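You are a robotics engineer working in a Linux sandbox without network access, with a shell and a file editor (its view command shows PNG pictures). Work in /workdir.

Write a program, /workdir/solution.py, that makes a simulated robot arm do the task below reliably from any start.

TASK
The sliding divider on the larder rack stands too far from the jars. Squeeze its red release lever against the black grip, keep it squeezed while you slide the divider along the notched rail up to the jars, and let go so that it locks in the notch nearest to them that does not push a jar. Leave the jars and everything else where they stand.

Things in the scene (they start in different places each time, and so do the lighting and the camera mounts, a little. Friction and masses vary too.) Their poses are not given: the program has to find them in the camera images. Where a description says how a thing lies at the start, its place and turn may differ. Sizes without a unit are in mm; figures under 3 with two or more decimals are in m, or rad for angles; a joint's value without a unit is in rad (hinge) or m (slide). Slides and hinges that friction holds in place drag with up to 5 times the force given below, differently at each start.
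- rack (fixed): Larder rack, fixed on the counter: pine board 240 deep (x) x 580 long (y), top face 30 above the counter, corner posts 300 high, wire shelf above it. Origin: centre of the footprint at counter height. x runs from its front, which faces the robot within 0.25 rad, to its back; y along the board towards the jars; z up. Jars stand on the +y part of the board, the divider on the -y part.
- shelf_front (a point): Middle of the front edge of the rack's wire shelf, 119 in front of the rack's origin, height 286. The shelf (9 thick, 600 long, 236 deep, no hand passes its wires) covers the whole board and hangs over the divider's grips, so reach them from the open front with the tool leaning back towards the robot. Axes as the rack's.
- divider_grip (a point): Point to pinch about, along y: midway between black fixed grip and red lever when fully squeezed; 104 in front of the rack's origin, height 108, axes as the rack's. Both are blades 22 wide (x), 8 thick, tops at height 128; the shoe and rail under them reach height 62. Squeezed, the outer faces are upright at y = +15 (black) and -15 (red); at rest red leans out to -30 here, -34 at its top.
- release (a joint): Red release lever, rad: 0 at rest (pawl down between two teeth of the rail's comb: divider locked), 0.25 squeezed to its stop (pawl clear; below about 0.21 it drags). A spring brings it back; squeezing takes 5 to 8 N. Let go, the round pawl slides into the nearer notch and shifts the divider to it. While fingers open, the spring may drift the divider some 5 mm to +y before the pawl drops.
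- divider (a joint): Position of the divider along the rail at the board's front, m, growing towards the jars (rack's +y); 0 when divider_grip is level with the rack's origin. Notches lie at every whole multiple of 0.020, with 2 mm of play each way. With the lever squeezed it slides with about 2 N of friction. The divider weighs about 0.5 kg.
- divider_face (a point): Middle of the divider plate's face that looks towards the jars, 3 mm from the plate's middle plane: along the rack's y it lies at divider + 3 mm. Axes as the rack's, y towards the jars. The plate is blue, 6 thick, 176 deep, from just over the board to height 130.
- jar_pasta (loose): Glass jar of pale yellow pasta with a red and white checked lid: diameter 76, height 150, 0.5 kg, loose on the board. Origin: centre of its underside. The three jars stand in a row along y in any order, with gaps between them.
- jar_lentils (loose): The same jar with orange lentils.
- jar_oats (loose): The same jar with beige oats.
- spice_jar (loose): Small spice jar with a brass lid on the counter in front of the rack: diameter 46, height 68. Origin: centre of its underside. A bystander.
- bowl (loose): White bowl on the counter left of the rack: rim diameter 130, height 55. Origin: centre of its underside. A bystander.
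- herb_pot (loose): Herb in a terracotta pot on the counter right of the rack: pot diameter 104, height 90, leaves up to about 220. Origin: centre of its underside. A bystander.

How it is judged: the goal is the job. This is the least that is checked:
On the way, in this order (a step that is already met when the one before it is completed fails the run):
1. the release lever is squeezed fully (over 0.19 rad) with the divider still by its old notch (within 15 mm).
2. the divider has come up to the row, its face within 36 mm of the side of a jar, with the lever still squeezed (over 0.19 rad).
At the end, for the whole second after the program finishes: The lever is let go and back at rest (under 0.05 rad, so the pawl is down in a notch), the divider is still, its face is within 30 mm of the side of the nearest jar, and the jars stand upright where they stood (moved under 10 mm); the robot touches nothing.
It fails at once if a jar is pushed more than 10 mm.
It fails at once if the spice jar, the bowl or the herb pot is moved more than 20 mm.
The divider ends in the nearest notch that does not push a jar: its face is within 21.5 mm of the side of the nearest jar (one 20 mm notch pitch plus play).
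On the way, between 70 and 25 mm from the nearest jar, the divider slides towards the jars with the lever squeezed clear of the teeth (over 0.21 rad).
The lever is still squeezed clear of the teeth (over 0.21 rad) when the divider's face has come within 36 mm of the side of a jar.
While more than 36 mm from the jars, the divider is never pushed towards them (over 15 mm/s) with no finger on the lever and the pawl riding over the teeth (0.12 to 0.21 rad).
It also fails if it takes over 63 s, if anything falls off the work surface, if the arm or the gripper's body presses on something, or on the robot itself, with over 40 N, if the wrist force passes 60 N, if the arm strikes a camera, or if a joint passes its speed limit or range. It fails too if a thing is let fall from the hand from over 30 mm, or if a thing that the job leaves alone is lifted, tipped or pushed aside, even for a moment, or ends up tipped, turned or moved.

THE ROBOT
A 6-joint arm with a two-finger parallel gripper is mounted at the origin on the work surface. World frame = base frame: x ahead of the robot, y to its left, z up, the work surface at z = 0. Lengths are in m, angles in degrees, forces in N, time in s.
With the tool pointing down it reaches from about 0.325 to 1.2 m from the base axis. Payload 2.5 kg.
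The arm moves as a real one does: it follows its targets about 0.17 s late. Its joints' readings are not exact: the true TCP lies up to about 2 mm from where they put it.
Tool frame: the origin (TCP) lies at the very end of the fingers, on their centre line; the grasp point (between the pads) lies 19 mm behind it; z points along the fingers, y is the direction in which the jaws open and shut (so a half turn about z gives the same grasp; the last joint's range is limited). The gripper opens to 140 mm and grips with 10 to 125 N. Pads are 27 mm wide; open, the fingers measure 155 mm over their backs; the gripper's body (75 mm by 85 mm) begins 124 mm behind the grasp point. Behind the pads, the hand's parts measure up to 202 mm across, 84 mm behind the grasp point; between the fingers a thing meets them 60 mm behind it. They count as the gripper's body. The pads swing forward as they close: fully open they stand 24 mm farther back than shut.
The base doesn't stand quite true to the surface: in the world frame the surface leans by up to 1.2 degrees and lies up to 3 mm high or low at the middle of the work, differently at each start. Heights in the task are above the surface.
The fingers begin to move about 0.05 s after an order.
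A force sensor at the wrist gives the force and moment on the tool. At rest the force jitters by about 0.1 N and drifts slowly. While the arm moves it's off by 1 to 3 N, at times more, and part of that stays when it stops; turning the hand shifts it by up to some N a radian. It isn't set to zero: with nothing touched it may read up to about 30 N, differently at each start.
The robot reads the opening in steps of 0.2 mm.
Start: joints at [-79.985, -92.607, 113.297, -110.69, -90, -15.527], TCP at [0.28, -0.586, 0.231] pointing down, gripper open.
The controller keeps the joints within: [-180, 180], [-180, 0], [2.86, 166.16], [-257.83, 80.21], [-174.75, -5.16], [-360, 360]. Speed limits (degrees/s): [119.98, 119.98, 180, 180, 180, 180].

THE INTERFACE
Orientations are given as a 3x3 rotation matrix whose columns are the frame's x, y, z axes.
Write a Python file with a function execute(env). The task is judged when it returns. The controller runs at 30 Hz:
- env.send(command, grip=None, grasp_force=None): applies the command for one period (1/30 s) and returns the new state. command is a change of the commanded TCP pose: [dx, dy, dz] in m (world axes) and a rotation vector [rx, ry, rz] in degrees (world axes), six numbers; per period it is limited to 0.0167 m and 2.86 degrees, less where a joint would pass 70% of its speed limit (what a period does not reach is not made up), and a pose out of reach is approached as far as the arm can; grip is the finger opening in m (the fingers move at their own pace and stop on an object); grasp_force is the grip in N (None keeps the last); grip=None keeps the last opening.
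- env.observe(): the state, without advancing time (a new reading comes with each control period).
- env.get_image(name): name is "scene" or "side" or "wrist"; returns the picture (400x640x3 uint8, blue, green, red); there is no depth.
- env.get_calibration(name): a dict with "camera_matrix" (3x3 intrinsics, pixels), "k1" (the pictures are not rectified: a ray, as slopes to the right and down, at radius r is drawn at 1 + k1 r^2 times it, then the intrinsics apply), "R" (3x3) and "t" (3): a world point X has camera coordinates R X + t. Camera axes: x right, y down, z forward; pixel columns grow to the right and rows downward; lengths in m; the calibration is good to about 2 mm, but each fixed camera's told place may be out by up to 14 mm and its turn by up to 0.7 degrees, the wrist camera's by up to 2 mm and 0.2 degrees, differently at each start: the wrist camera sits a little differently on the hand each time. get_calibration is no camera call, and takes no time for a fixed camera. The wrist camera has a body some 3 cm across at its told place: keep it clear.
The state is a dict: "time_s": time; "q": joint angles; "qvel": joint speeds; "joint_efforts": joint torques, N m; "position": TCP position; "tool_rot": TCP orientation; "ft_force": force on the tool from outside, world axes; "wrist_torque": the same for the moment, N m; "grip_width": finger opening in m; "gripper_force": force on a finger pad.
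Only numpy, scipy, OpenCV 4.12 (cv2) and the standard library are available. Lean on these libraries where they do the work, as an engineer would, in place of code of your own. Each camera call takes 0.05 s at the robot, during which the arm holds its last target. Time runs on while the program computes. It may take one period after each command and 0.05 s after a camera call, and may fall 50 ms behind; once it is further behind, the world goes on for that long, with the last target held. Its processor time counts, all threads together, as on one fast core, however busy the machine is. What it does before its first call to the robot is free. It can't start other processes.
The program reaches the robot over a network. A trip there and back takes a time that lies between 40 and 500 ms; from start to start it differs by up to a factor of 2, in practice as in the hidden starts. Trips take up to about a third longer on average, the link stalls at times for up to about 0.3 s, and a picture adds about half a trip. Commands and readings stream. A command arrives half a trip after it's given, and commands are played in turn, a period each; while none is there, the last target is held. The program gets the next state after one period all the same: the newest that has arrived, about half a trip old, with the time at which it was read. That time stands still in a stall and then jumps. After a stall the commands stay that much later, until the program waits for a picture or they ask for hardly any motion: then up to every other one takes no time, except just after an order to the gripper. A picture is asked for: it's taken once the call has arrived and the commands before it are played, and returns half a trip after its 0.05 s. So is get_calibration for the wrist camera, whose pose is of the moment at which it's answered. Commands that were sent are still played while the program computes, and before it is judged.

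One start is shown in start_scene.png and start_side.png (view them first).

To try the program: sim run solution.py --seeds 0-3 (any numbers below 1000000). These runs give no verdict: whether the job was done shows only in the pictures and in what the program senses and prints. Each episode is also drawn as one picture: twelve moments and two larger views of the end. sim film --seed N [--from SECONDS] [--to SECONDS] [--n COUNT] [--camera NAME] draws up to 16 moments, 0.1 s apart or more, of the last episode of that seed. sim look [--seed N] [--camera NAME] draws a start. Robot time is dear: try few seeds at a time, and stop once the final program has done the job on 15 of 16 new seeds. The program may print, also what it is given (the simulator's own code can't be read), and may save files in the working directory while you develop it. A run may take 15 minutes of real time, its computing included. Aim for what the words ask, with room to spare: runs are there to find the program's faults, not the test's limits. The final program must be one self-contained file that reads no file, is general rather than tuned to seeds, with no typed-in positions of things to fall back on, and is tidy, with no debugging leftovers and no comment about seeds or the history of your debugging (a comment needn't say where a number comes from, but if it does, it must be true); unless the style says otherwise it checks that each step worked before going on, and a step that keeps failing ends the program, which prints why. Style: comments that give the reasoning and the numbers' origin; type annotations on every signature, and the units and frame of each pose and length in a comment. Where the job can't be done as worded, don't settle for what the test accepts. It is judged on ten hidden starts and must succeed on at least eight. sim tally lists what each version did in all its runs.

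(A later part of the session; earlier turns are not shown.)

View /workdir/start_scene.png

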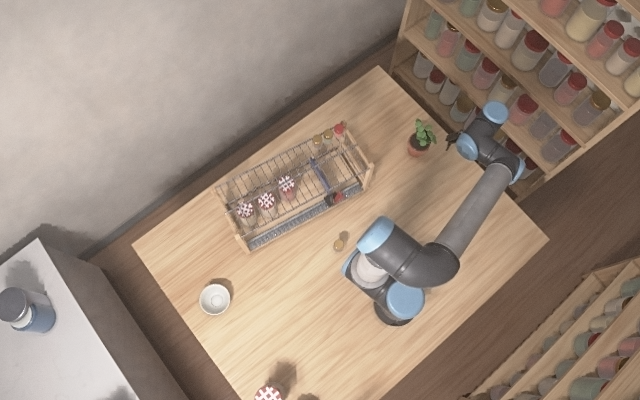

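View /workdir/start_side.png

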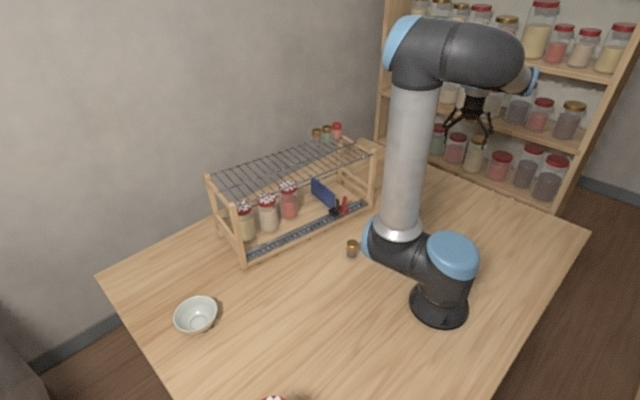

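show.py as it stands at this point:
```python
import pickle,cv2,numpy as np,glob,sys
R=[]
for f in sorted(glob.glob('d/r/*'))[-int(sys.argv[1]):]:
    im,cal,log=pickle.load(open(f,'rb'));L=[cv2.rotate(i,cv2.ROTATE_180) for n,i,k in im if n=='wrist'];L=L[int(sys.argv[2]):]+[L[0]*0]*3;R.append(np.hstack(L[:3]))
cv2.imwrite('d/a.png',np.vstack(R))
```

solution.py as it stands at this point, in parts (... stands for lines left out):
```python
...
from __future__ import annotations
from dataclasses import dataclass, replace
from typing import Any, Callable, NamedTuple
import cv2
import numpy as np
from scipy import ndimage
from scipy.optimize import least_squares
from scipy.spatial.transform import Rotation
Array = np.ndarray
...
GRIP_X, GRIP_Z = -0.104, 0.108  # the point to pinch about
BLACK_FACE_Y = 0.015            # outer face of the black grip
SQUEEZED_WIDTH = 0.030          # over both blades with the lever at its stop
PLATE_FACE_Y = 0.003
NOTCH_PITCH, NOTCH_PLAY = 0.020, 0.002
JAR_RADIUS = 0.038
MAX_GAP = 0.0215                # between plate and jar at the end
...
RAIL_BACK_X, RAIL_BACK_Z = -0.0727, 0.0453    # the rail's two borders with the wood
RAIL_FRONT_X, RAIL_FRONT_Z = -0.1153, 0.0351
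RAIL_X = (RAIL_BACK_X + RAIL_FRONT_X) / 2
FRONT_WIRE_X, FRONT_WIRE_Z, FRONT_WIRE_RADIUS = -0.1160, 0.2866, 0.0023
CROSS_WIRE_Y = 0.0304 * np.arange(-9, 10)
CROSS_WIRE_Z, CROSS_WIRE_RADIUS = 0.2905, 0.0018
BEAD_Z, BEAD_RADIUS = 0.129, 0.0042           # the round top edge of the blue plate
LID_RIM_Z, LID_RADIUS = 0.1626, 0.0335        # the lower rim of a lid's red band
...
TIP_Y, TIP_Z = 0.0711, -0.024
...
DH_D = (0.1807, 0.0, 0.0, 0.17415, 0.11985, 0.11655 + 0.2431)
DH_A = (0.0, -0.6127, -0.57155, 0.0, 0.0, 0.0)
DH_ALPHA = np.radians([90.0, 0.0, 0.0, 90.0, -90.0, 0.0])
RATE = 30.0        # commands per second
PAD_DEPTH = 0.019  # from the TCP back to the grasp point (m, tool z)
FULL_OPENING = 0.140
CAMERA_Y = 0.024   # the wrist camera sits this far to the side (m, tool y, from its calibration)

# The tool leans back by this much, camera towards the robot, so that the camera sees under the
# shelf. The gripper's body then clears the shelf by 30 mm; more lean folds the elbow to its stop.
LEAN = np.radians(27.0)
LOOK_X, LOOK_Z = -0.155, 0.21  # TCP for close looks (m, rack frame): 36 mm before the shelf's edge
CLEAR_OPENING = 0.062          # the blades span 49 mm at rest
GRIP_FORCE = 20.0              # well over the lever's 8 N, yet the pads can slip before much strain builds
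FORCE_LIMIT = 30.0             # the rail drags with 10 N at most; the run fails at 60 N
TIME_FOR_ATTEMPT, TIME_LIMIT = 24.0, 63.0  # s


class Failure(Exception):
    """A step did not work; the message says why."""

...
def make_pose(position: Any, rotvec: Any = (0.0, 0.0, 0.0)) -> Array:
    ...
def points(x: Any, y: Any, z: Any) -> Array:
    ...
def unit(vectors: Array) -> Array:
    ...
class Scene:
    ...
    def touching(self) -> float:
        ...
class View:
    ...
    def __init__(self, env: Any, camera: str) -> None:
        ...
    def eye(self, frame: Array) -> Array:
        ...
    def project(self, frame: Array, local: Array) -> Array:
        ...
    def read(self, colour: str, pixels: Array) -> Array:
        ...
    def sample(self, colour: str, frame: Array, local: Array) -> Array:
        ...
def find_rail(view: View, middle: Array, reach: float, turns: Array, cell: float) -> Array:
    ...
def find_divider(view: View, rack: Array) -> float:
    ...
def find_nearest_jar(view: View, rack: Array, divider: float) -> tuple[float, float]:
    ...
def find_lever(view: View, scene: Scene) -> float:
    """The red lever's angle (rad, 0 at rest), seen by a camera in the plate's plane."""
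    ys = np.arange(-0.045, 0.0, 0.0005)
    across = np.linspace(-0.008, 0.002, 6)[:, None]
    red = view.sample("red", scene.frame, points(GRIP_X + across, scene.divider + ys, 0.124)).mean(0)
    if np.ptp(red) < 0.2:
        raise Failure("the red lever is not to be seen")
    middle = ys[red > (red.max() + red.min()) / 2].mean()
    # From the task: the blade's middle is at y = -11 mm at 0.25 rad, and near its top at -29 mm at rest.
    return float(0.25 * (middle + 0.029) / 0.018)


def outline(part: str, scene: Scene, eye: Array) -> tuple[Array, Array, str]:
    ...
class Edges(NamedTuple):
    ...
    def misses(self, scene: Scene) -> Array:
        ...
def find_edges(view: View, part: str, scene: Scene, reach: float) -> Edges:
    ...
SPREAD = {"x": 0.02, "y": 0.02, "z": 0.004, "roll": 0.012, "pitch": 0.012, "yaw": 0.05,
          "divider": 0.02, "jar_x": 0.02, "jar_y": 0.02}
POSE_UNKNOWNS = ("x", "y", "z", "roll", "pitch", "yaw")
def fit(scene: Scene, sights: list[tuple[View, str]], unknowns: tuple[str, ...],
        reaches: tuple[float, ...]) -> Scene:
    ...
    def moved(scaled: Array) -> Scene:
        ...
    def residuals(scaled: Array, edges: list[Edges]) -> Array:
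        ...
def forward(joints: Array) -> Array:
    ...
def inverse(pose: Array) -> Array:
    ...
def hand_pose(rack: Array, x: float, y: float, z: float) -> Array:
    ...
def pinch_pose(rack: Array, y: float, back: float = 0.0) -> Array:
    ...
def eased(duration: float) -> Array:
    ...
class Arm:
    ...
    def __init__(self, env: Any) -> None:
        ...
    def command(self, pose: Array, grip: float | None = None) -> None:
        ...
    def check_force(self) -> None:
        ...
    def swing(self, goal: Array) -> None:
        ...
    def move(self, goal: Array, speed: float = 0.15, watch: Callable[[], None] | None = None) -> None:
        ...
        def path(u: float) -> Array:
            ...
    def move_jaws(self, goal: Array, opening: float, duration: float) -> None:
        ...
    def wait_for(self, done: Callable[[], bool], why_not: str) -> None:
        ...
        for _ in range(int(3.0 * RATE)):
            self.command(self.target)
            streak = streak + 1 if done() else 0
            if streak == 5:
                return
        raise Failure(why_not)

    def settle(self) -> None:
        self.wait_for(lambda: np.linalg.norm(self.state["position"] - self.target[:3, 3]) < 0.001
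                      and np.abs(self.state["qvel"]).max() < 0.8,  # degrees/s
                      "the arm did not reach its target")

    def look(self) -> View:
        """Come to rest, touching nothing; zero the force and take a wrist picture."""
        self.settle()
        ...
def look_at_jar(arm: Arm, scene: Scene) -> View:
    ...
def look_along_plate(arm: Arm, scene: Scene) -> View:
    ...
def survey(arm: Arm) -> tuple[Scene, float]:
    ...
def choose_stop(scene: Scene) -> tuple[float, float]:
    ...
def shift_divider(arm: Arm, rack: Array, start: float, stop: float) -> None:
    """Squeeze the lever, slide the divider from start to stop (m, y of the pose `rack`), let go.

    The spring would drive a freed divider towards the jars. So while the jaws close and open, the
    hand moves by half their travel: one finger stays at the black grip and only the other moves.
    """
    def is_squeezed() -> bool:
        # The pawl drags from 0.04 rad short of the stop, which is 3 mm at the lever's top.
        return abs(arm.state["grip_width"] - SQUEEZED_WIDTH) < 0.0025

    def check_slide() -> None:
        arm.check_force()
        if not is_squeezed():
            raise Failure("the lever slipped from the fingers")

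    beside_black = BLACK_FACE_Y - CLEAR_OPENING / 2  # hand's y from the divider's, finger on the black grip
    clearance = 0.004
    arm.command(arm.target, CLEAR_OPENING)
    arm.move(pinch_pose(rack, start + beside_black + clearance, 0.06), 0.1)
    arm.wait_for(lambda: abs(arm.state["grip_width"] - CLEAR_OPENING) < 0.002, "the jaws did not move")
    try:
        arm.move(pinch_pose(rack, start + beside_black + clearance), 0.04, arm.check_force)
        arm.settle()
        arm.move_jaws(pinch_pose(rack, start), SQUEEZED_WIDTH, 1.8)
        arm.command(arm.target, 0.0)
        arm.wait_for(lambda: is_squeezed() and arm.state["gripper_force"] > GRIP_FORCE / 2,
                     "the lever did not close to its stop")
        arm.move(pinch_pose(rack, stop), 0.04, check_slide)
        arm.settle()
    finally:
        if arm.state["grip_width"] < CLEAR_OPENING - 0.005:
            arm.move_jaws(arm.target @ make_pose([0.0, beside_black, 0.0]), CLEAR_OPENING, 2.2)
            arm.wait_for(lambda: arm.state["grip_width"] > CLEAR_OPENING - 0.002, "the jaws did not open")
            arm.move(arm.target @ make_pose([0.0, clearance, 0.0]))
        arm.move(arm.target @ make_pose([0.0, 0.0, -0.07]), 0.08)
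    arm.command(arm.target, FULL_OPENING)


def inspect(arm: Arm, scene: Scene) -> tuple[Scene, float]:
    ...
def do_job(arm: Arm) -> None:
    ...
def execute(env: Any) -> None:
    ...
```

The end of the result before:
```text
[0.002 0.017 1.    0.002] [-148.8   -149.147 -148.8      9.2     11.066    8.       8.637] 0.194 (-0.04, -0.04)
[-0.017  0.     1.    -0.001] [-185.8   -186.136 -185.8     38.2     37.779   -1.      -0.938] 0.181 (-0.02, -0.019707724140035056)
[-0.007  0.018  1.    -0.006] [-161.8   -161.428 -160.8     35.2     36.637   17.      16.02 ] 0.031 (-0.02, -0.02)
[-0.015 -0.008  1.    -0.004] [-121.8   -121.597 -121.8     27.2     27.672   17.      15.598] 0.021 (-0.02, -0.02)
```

```bash
cd /workdir; python3 - <<'E'
s=open('solution.py').read()
s=s.replace("""    # From the task: the blade's middle is at y = -11 mm at 0.25 rad, and near its top at -29 mm at rest.
    return float(0.25 * (middle + 0.029) / 0.018)""","""    # The blade's middle: -27.5 mm at rest, as measured in pictures; -11 mm at 0.25 rad, from the task.
    return float(0.25 * (middle + 0.0275) / 0.0165)""")
open('solution.py','w').write(s)
E
mkdir -p d/old; mv d/r/* d/old/; cat solution.py wrap.txt > dev.py; sim run dev.py --seeds 4,7
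cat > lg.py <<'E'
import pickle,glob,numpy as np,sys
np.set_printoptions(precision=1,suppress=True,linewidth=150)
im,cal,log=pickle.load(open(sys.argv[1],'rb'));a,b=im[3][2],im[4][2] if len(im)>4 else len(log)
s0=log[a-1][2];y=s0['tool_rot'][:,1];x=np.cross(y,[0,0,1]);R=np.array([x,y,np.cross(x,y)])
for c,g,s in log[a:b:int(sys.argv[2])]: print('%.2f'%s['time_s'],R@(s['position']-s0['position'])*1e3,R@(s['ft_force']-s0['ft_force']),g if g is None else round(g*1e3,1),round(s['grip_width']*1e3,1),round(s['gripper_force'],1))
E
python3 lg.py $(ls d/r/* | tail -1) 7
```

```text
seed 4: ran (28.55 s, 0.24 s of it while the program computed)
  peaks (forces smoothed over 0.04 s; joint_speed as a share of its limit): {'wrist_N': 18.77, 'joint_speed': 0.56}
  printed:
    DBG survey [-0.01518281 -0.00735985  0.99985765 -0.00366191] -0.1218659845051112 0.015648480155977827 0.027643344135666627 finger -9.847221911792395e-05 lever 0.0037878787878790014
    DBG notch -0.02 -0.02 0.00664334413566663
    Stopped: the arm did not reach its target.
    d/r/1799217415628.pkl
seed 7: ran (30.62 s, 0.31 s of it while the program computed)
  peaks (forces smoothed over 0.04 s; joint_speed as a share of its limit): {'wrist_N': 16.85, 'joint_speed': 0.56}
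  printed:
    DBG survey [0.0020461  0.01629288 0.99986517 0.00208659] -0.14912182731191428 0.00868930637789245 0.01113051061009403 finger -0.00049270637318935 lever 0.19318181818181862
    DBG notch -0.04 -0.04 0.010130510610094033
    DBG after 0.00013064664100884832 0.00013064664100884832 -0.00025522558111804733 1.7886061959170377e-05 0.007575757575757793
    Locked in the notch at -40 mm, 10.0 mm from the nearest jar.
    d/r/1799217414877.pkl
seed 4 drawn, picture: /workdir/pics/film_25_4.png
seed 7 drawn, picture: /workdir/pics/film_25_7.png
2 run
12.16 [ 0. -0.  0.] [0.  0.1 0.1] 62.0 139.9 0.0
12.39 [ 0. -0.  0.] [-0.   0.1  0.1] None 139.9 0.0
12.62 [ 0.7  0.2 -1.1] [-0.2  0.   0.7] None 92.7 0.0
12.86 [  9.7   3.3 -19.4] [-0.4  0.4  0.4] None 62.1 0.0
13.09 [ 24.6   9.  -50.9] [ 0.4  0.6 -0.4] None 62.1 0.0
13.32 [ 30.7  11.9 -64.9] [-0.2  0.2  0.1] None 62.1 0.0
13.56 [ 31.5  12.1 -66. ] [0. 0. 0.] None 62.1 0.0
13.79 [ 33.   12.1 -69. ] [-0.2 -0.5  0.1] None 62.1 0.0
14.03 [ 37.7  12.  -78.4] [-0.7  0.1  0.4] None 62.1 0.0
14.26 [ 44.7  12.  -92.7] [ 0.2 -0.3 -0.1] None 62.1 0.0
14.49 [  51.7   12.  -107.1] [ 0.  -0.9  0.7] None 62.1 0.0
14.72 [  56.2   12.1 -116.6] [-0.   0.1 -0.5] None 62.1 0.0
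14.96 [  57.7   12.1 -119.6] [-0.  -0.1 -0. ] None 62.1 0.0
15.19 [  57.9   12.1 -119.9] [ 0.1 -0.2 -0.1] 62.1 62.1 0.0
15.43 [  57.9   12.1 -119.9] [ 0.1 -0.1  0. ] 61.8 62.1 0.0
15.66 [  57.9   12.1 -119.9] [ 0.1 -0.3 -0. ] 59.6 62.1 0.0
15.89 [  57.9   12.8 -119.9] [ 0.1 -0.4  0.1] 54.4 60.7 0.0
16.12 [  57.9   14.5 -119.9] [ 0.1 -0.1 -0.3] 47.1 56.3 0.0
16.36 [  58.2   16.6 -119.5] [-2.8 -5.6  4.7] 39.6 49.7 2.7
16.59 [  58.4   19.2 -119.2] [-1.1 -6.5  5.5] 33.6 41.9 3.0
16.82 [  58.5   21.6 -119.1] [-1.3 -6.2  6.2] 30.6 35.3 3.1
17.06 [  58.5   23.1 -119.1] [-2.4 -4.2  7.7] 30.0 31.4 4.2
17.29 [  58.5   23.6 -119.1] [-3.6 -3.1  9.2] None 30.2 4.9
17.52 [  58.5   23.9 -119. ] [-9.   0.6 15. ] None 29.3 18.7
17.76 [  58.6   23.8 -119. ] [-8.8  0.5 15.1] None 29.3 18.7
17.99 [  58.5   23.9 -119. ] [-8.7 -0.3 14.8] None 29.3 18.7
18.23 [  58.5   24.8 -119. ] [-8.4 -6.6 13.1] None 29.1 18.8
18.46 [  58.6   29.6 -119. ] [-8.1 -6.6 12.7] None 29.1 18.8
18.69 [  58.6   39.1 -119. ] [-6.5 -6.4 11.2] None 29.1 18.9
18.93 [  58.6   52.8 -119. ] [-2.9 -6.3  9. ] None 29.1 19.1
19.16 [  58.7   69.2 -119.1] [ 1.3 -6.5  5.6] None 29.1 19.3
19.39 [  58.8   86.2 -119.1] [ 4.7 -6.5  2.8] None 29.1 19.5
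19.62 [  58.8  101.8 -119. ] [ 9.4 -6.3  0. ] None 29.1 19.7
19.86 [  58.9  113.9 -119.1] [11.9 -6.6 -3.1] None 29.1 19.8
20.09 [  58.9  121.5 -119. ] [13.3 -6.5 -3.9] None 29.1 20.0
20.32 [  58.9  124.8 -119. ] [12.1 -6.4 -2.5] None 29.1 20.1
20.56 [  58.9  125.3 -119. ] [12.1 -6.3 -2.4] None 29.1 20.1
20.79 [  58.9  125.4 -119. ] [11.9 -6.3 -2.5] None 29.1 20.1
21.02 [  58.9  125.4 -119. ] [11.9 -6.3 -2.5] None 29.1 20.1
21.26 [  58.9  125.4 -119. ] [12.  -6.2 -2.5] None 29.1 20.1
21.49 [  58.9  125.4 -119. ] [12.  -6.1 -2.4] None 29.1 20.1
21.73 [  59.   125.4 -118.9] [12.1 -6.1 -2.5] None 29.1 20.1
21.96 [  59.   125.4 -118.9] [12.1 -6.  -2.5] None 29.1 20.1
22.19 [  58.9  125.4 -119. ] [12.2 -5.9 -2.5] None 29.1 20.2
22.43 [  58.9  125.4 -119. ] [12.2 -5.9 -2.6] None 29.1 20.2
22.66 [  58.9  125.4 -119. ] [12.2 -5.8 -2.5] None 29.1 20.2
22.89 [  58.9  125.4 -119. ] [12.2 -5.8 -2.5] None 29.1 20.2
23.12 [  58.9  125.4 -119. ] [12.3 -5.7 -2.6] 29.1 29.1 20.2
23.36 [  58.9  125.4 -119. ] [12.1 -5.8 -2.5] 29.1 29.1 20.2
23.59 [  59.   125.3 -119. ] [12.1 -6.1 -2.6] 30.3 29.3 16.6
23.82 [  58.9  125.1 -119. ] [ 7.5 -3.3  1.3] 33.3 29.8 6.5
24.06 [  58.7  124.  -119.2] [ 7.  -2.7  0.2] 38.3 32.1 4.2
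24.29 [  58.3  121.8 -119.6] [ 4.8 -3.2 -1.8] 44.6 36.6 3.3
24.52 [  57.9  118.9 -120. ] [ 1.6 -3.7 -3.5] 51.0 42.6 1.9
24.76 [  57.7  115.8 -120.2] [ 0.8 -2.8 -2.7] 56.5 49.0 1.5
24.99 [  57.9  113.2 -120. ] [ 0.1 -0.3  0.1] 60.2 55.0 0.0
25.23 [  57.9  111.2 -119.9] [0.2 0.1 0. ] 61.8 59.3 0.0
25.46 [  57.9  110.2 -119.9] [-0.  -0.  -0.1] None 61.4 0.0
25.69 [  57.9  110.  -119.9] [ 0. -0. -0.] None 62.1 0.0
25.93 [  57.9  109.9 -119.9] [ 0.1 -0.   0.1] None 62.1 0.0
26.16 [  57.9  110.8 -119.9] [0.1 0.4 0.2] None 62.1 0.0
26.39 [  57.9  113.3 -119.9] [-0.3 -0.  -0.2] None 62.1 0.0
26.62 [  56.8  113.9 -117.8] [ 0.5  0.  -0.2] None 62.1 0.0
26.86 [  48.4  113.9 -100.5] [ 0.3  0.3 -0.2] None 62.1 0.0
```

View /workdir/pics/film_25_7.png

```bash
cd /workdir; python3 - <<'E'
s=open('solution.py').read()
def rep(a,b):
    global s
    assert s.count(a)==1,a
    s=s.replace(a,b)
rep('''    def settle(self) -> None:
        self.wait_for(lambda: np.linalg.norm(self.state["position"] - self.target[:3, 3]) < 0.001
''','''    def settle(self, tolerance: float = 0.001) -> None:
        """Wait until the TCP rests within a tolerance (m) of its target."""
        self.wait_for(lambda: np.linalg.norm(self.state["position"] - self.target[:3, 3]) < tolerance
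''')
rep('''check_slide)
        arm.settle()''','''check_slide)
        arm.settle(0.004)  # the arm gives about 1 mm per 10 N''')
rep('''    clearance = 0.004
''','''    clearance = 0.004
    swing = 0.003  # the pads swing forward by about this much from CLEAR_OPENING to the squeeze
''')
rep("start + beside_black + clearance), 0.04","start + beside_black + clearance, -swing), 0.04")
rep("make_pose([0.0, beside_black, 0.0])","make_pose([0.0, beside_black, swing])")
rep("FORCE_LIMIT = 30.0 ","FORCE_LIMIT = 40.0 ")
open('solution.py','w').write(s)
E
cat solution.py wrap.txt > dev.py; sim run dev.py --seeds 1,4,8,9,12 | grep -v drawn;python3 show.py 5 3
```

View /workdir/d/a.png

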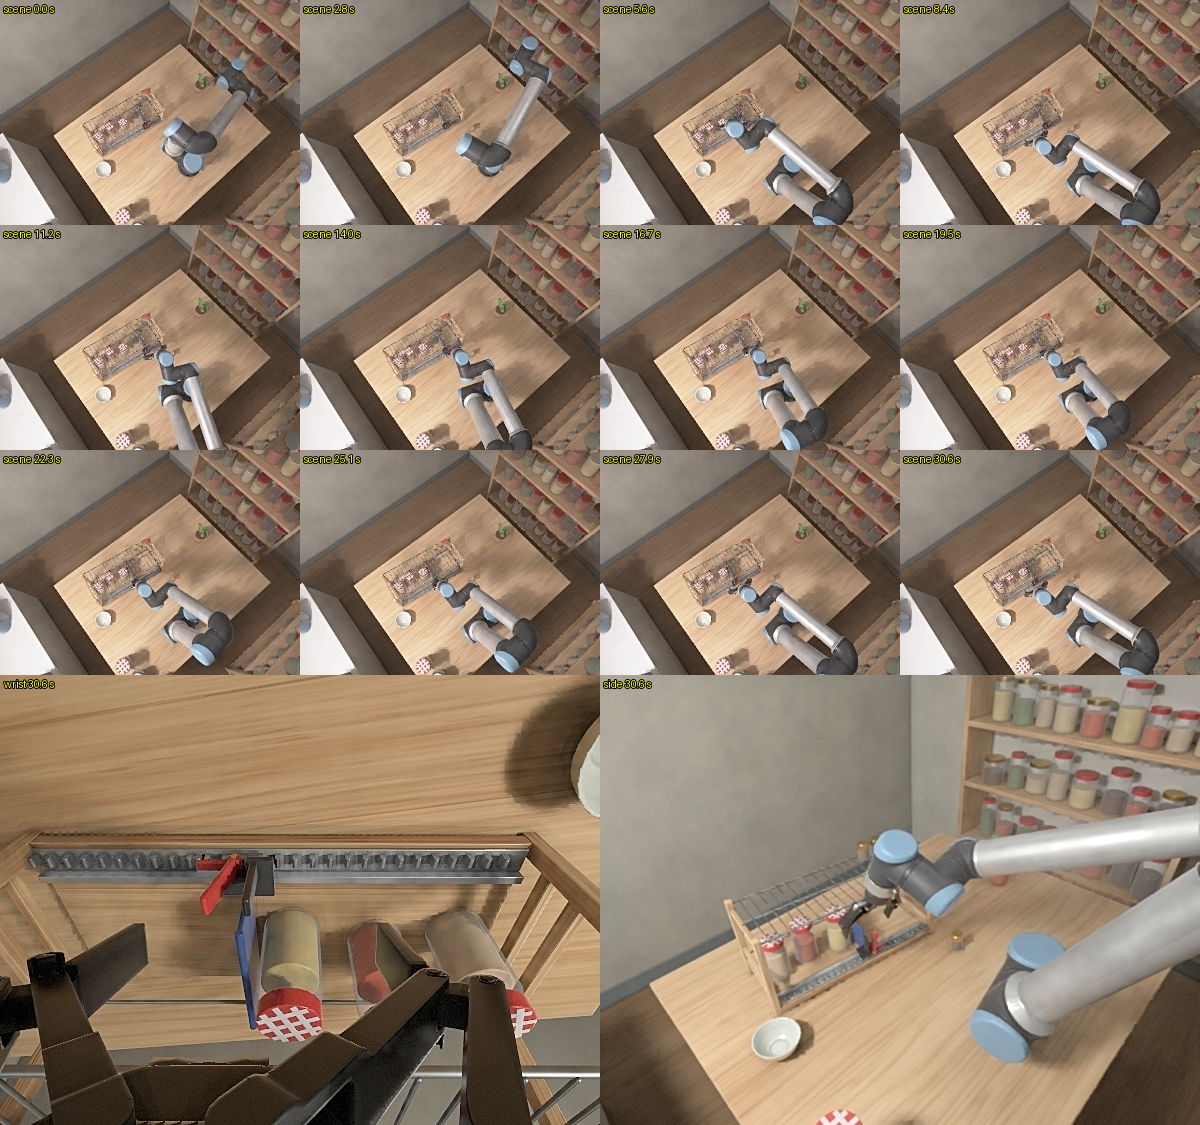

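```text
seed 1: ran (29.42 s, 0.33 s of it while the program computed)
  peaks (forces smoothed over 0.04 s; joint_speed as a share of its limit): {'wrist_N': 33.84, 'joint_speed': 0.49}
  printed:
    DBG survey [-0.02108124  0.00195522  0.99977585 -0.00291121] -0.18626820771204333 0.012303558909917646 0.02935866029993599 finger -0.0015496500846867156 lever 0.17045454545454586
    DBG notch -0.02 -0.02 0.008358660299935993
    DBG after -0.0005283464723092116 -0.0005283464723092116 8.426496464594181e-05 -3.419150284498379e-05 -0.007575757575757372
    Locked in the notch at -20 mm, 8.9 mm from the nearest jar.
    d/r/1799217526493.pkl
seed 4: ran (29.87 s, 0.24 s of it while the program computed)
  peaks (forces smoothed over 0.04 s; joint_speed as a share of its limit): {'wrist_N': 19.69, 'joint_speed': 0.56}
  printed:
    DBG survey [-0.01518281 -0.00735985  0.99985765 -0.00366191] -0.1218659845051112 0.015648480155977827 0.027643344135666627 finger -9.847221911792395e-05 lever 0.0037878787878790014
    DBG notch -0.02 -0.02 0.00664334413566663
    DBG after -0.00014339052124908228 -0.00014339052124908228 6.485813965985063e-05 0.0003317535845433102 0.007575757575757793
    Locked in the notch at -20 mm, 7.1 mm from the nearest jar.
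    d/r/1799217524172.pkl
seed 8: ran (28.39 s, 0.39 s of it while the program computed)
  peaks (forces smoothed over 0.04 s; joint_speed as a share of its limit): {'wrist_N': 34.83, 'joint_speed': 0.46}
  printed:
    DBG survey [-8.06633902e-03  9.34739809e-04  9.99967030e-01 -3.20633554e-03] -0.16157569376607925 0.006262295266953908 -0.001141242331180156 finger -0.0006569046090392217 lever 2.1026951223961297e-16
    DBG notch -0.06 -0.05930296587419256 0.017858757668819843
    DBG after 0.00046992943503718076 -0.00022710469077025924 0.00025128129894227795 -0.00038085027621018045 0.007575757575757845
    Locked in the notch at -60 mm, 17.0 mm from the nearest jar.
    d/r/1799217525742.pkl
seed 9: ran (28.26 s, 0.28 s of it while the program computed)
  peaks (forces smoothed over 0.04 s; joint_speed as a share of its limit): {'wrist_N': 32.71, 'joint_speed': 0.49}
  printed:
    DBG survey [-0.01995689 -0.00460857  0.99979022 -0.00480009] -0.14218077518170644 -0.0017040489951566855 0.029563968144218918 finger 0.0007031295155680017 lever -0.007575757575757319
    DBG notch -0.02 -0.02 0.00856396814421892
    DBG after -0.000180032237707399 -0.000180032237707399 0.00045645326609399547 0.00041822571942502773 0.003787878787879054
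    Locked in the notch at -20 mm, 9.2 mm from the nearest jar.
    d/r/1799217517236.pkl
seed 12: ran (29.99 s, 0.26 s of it while the program computed)
  peaks (forces smoothed over 0.04 s; joint_speed as a share of its limit): {'wrist_N': 12.08, 'joint_speed': 0.54}
  printed:
    DBG survey [ 0.01264946 -0.00825364  0.99988593 -0.00127592] -0.12221218220388343 0.0027073501905147176 0.0026286452717898577 finger -0.00019034634646850415 lever 2.1026951223961297e-16
    DBG notch -0.04 -0.04112378490940338 0.0016286452717898595
    DBG after -0.0019557512033105615 -0.0008319662939071798 -6.293905979542049e-05 0.00010942237317633713 0.0037878787878790014
    Locked in the notch at -40 mm, 3.7 mm from the nearest jar.
    d/r/1799217565443.pkl
5 run
```

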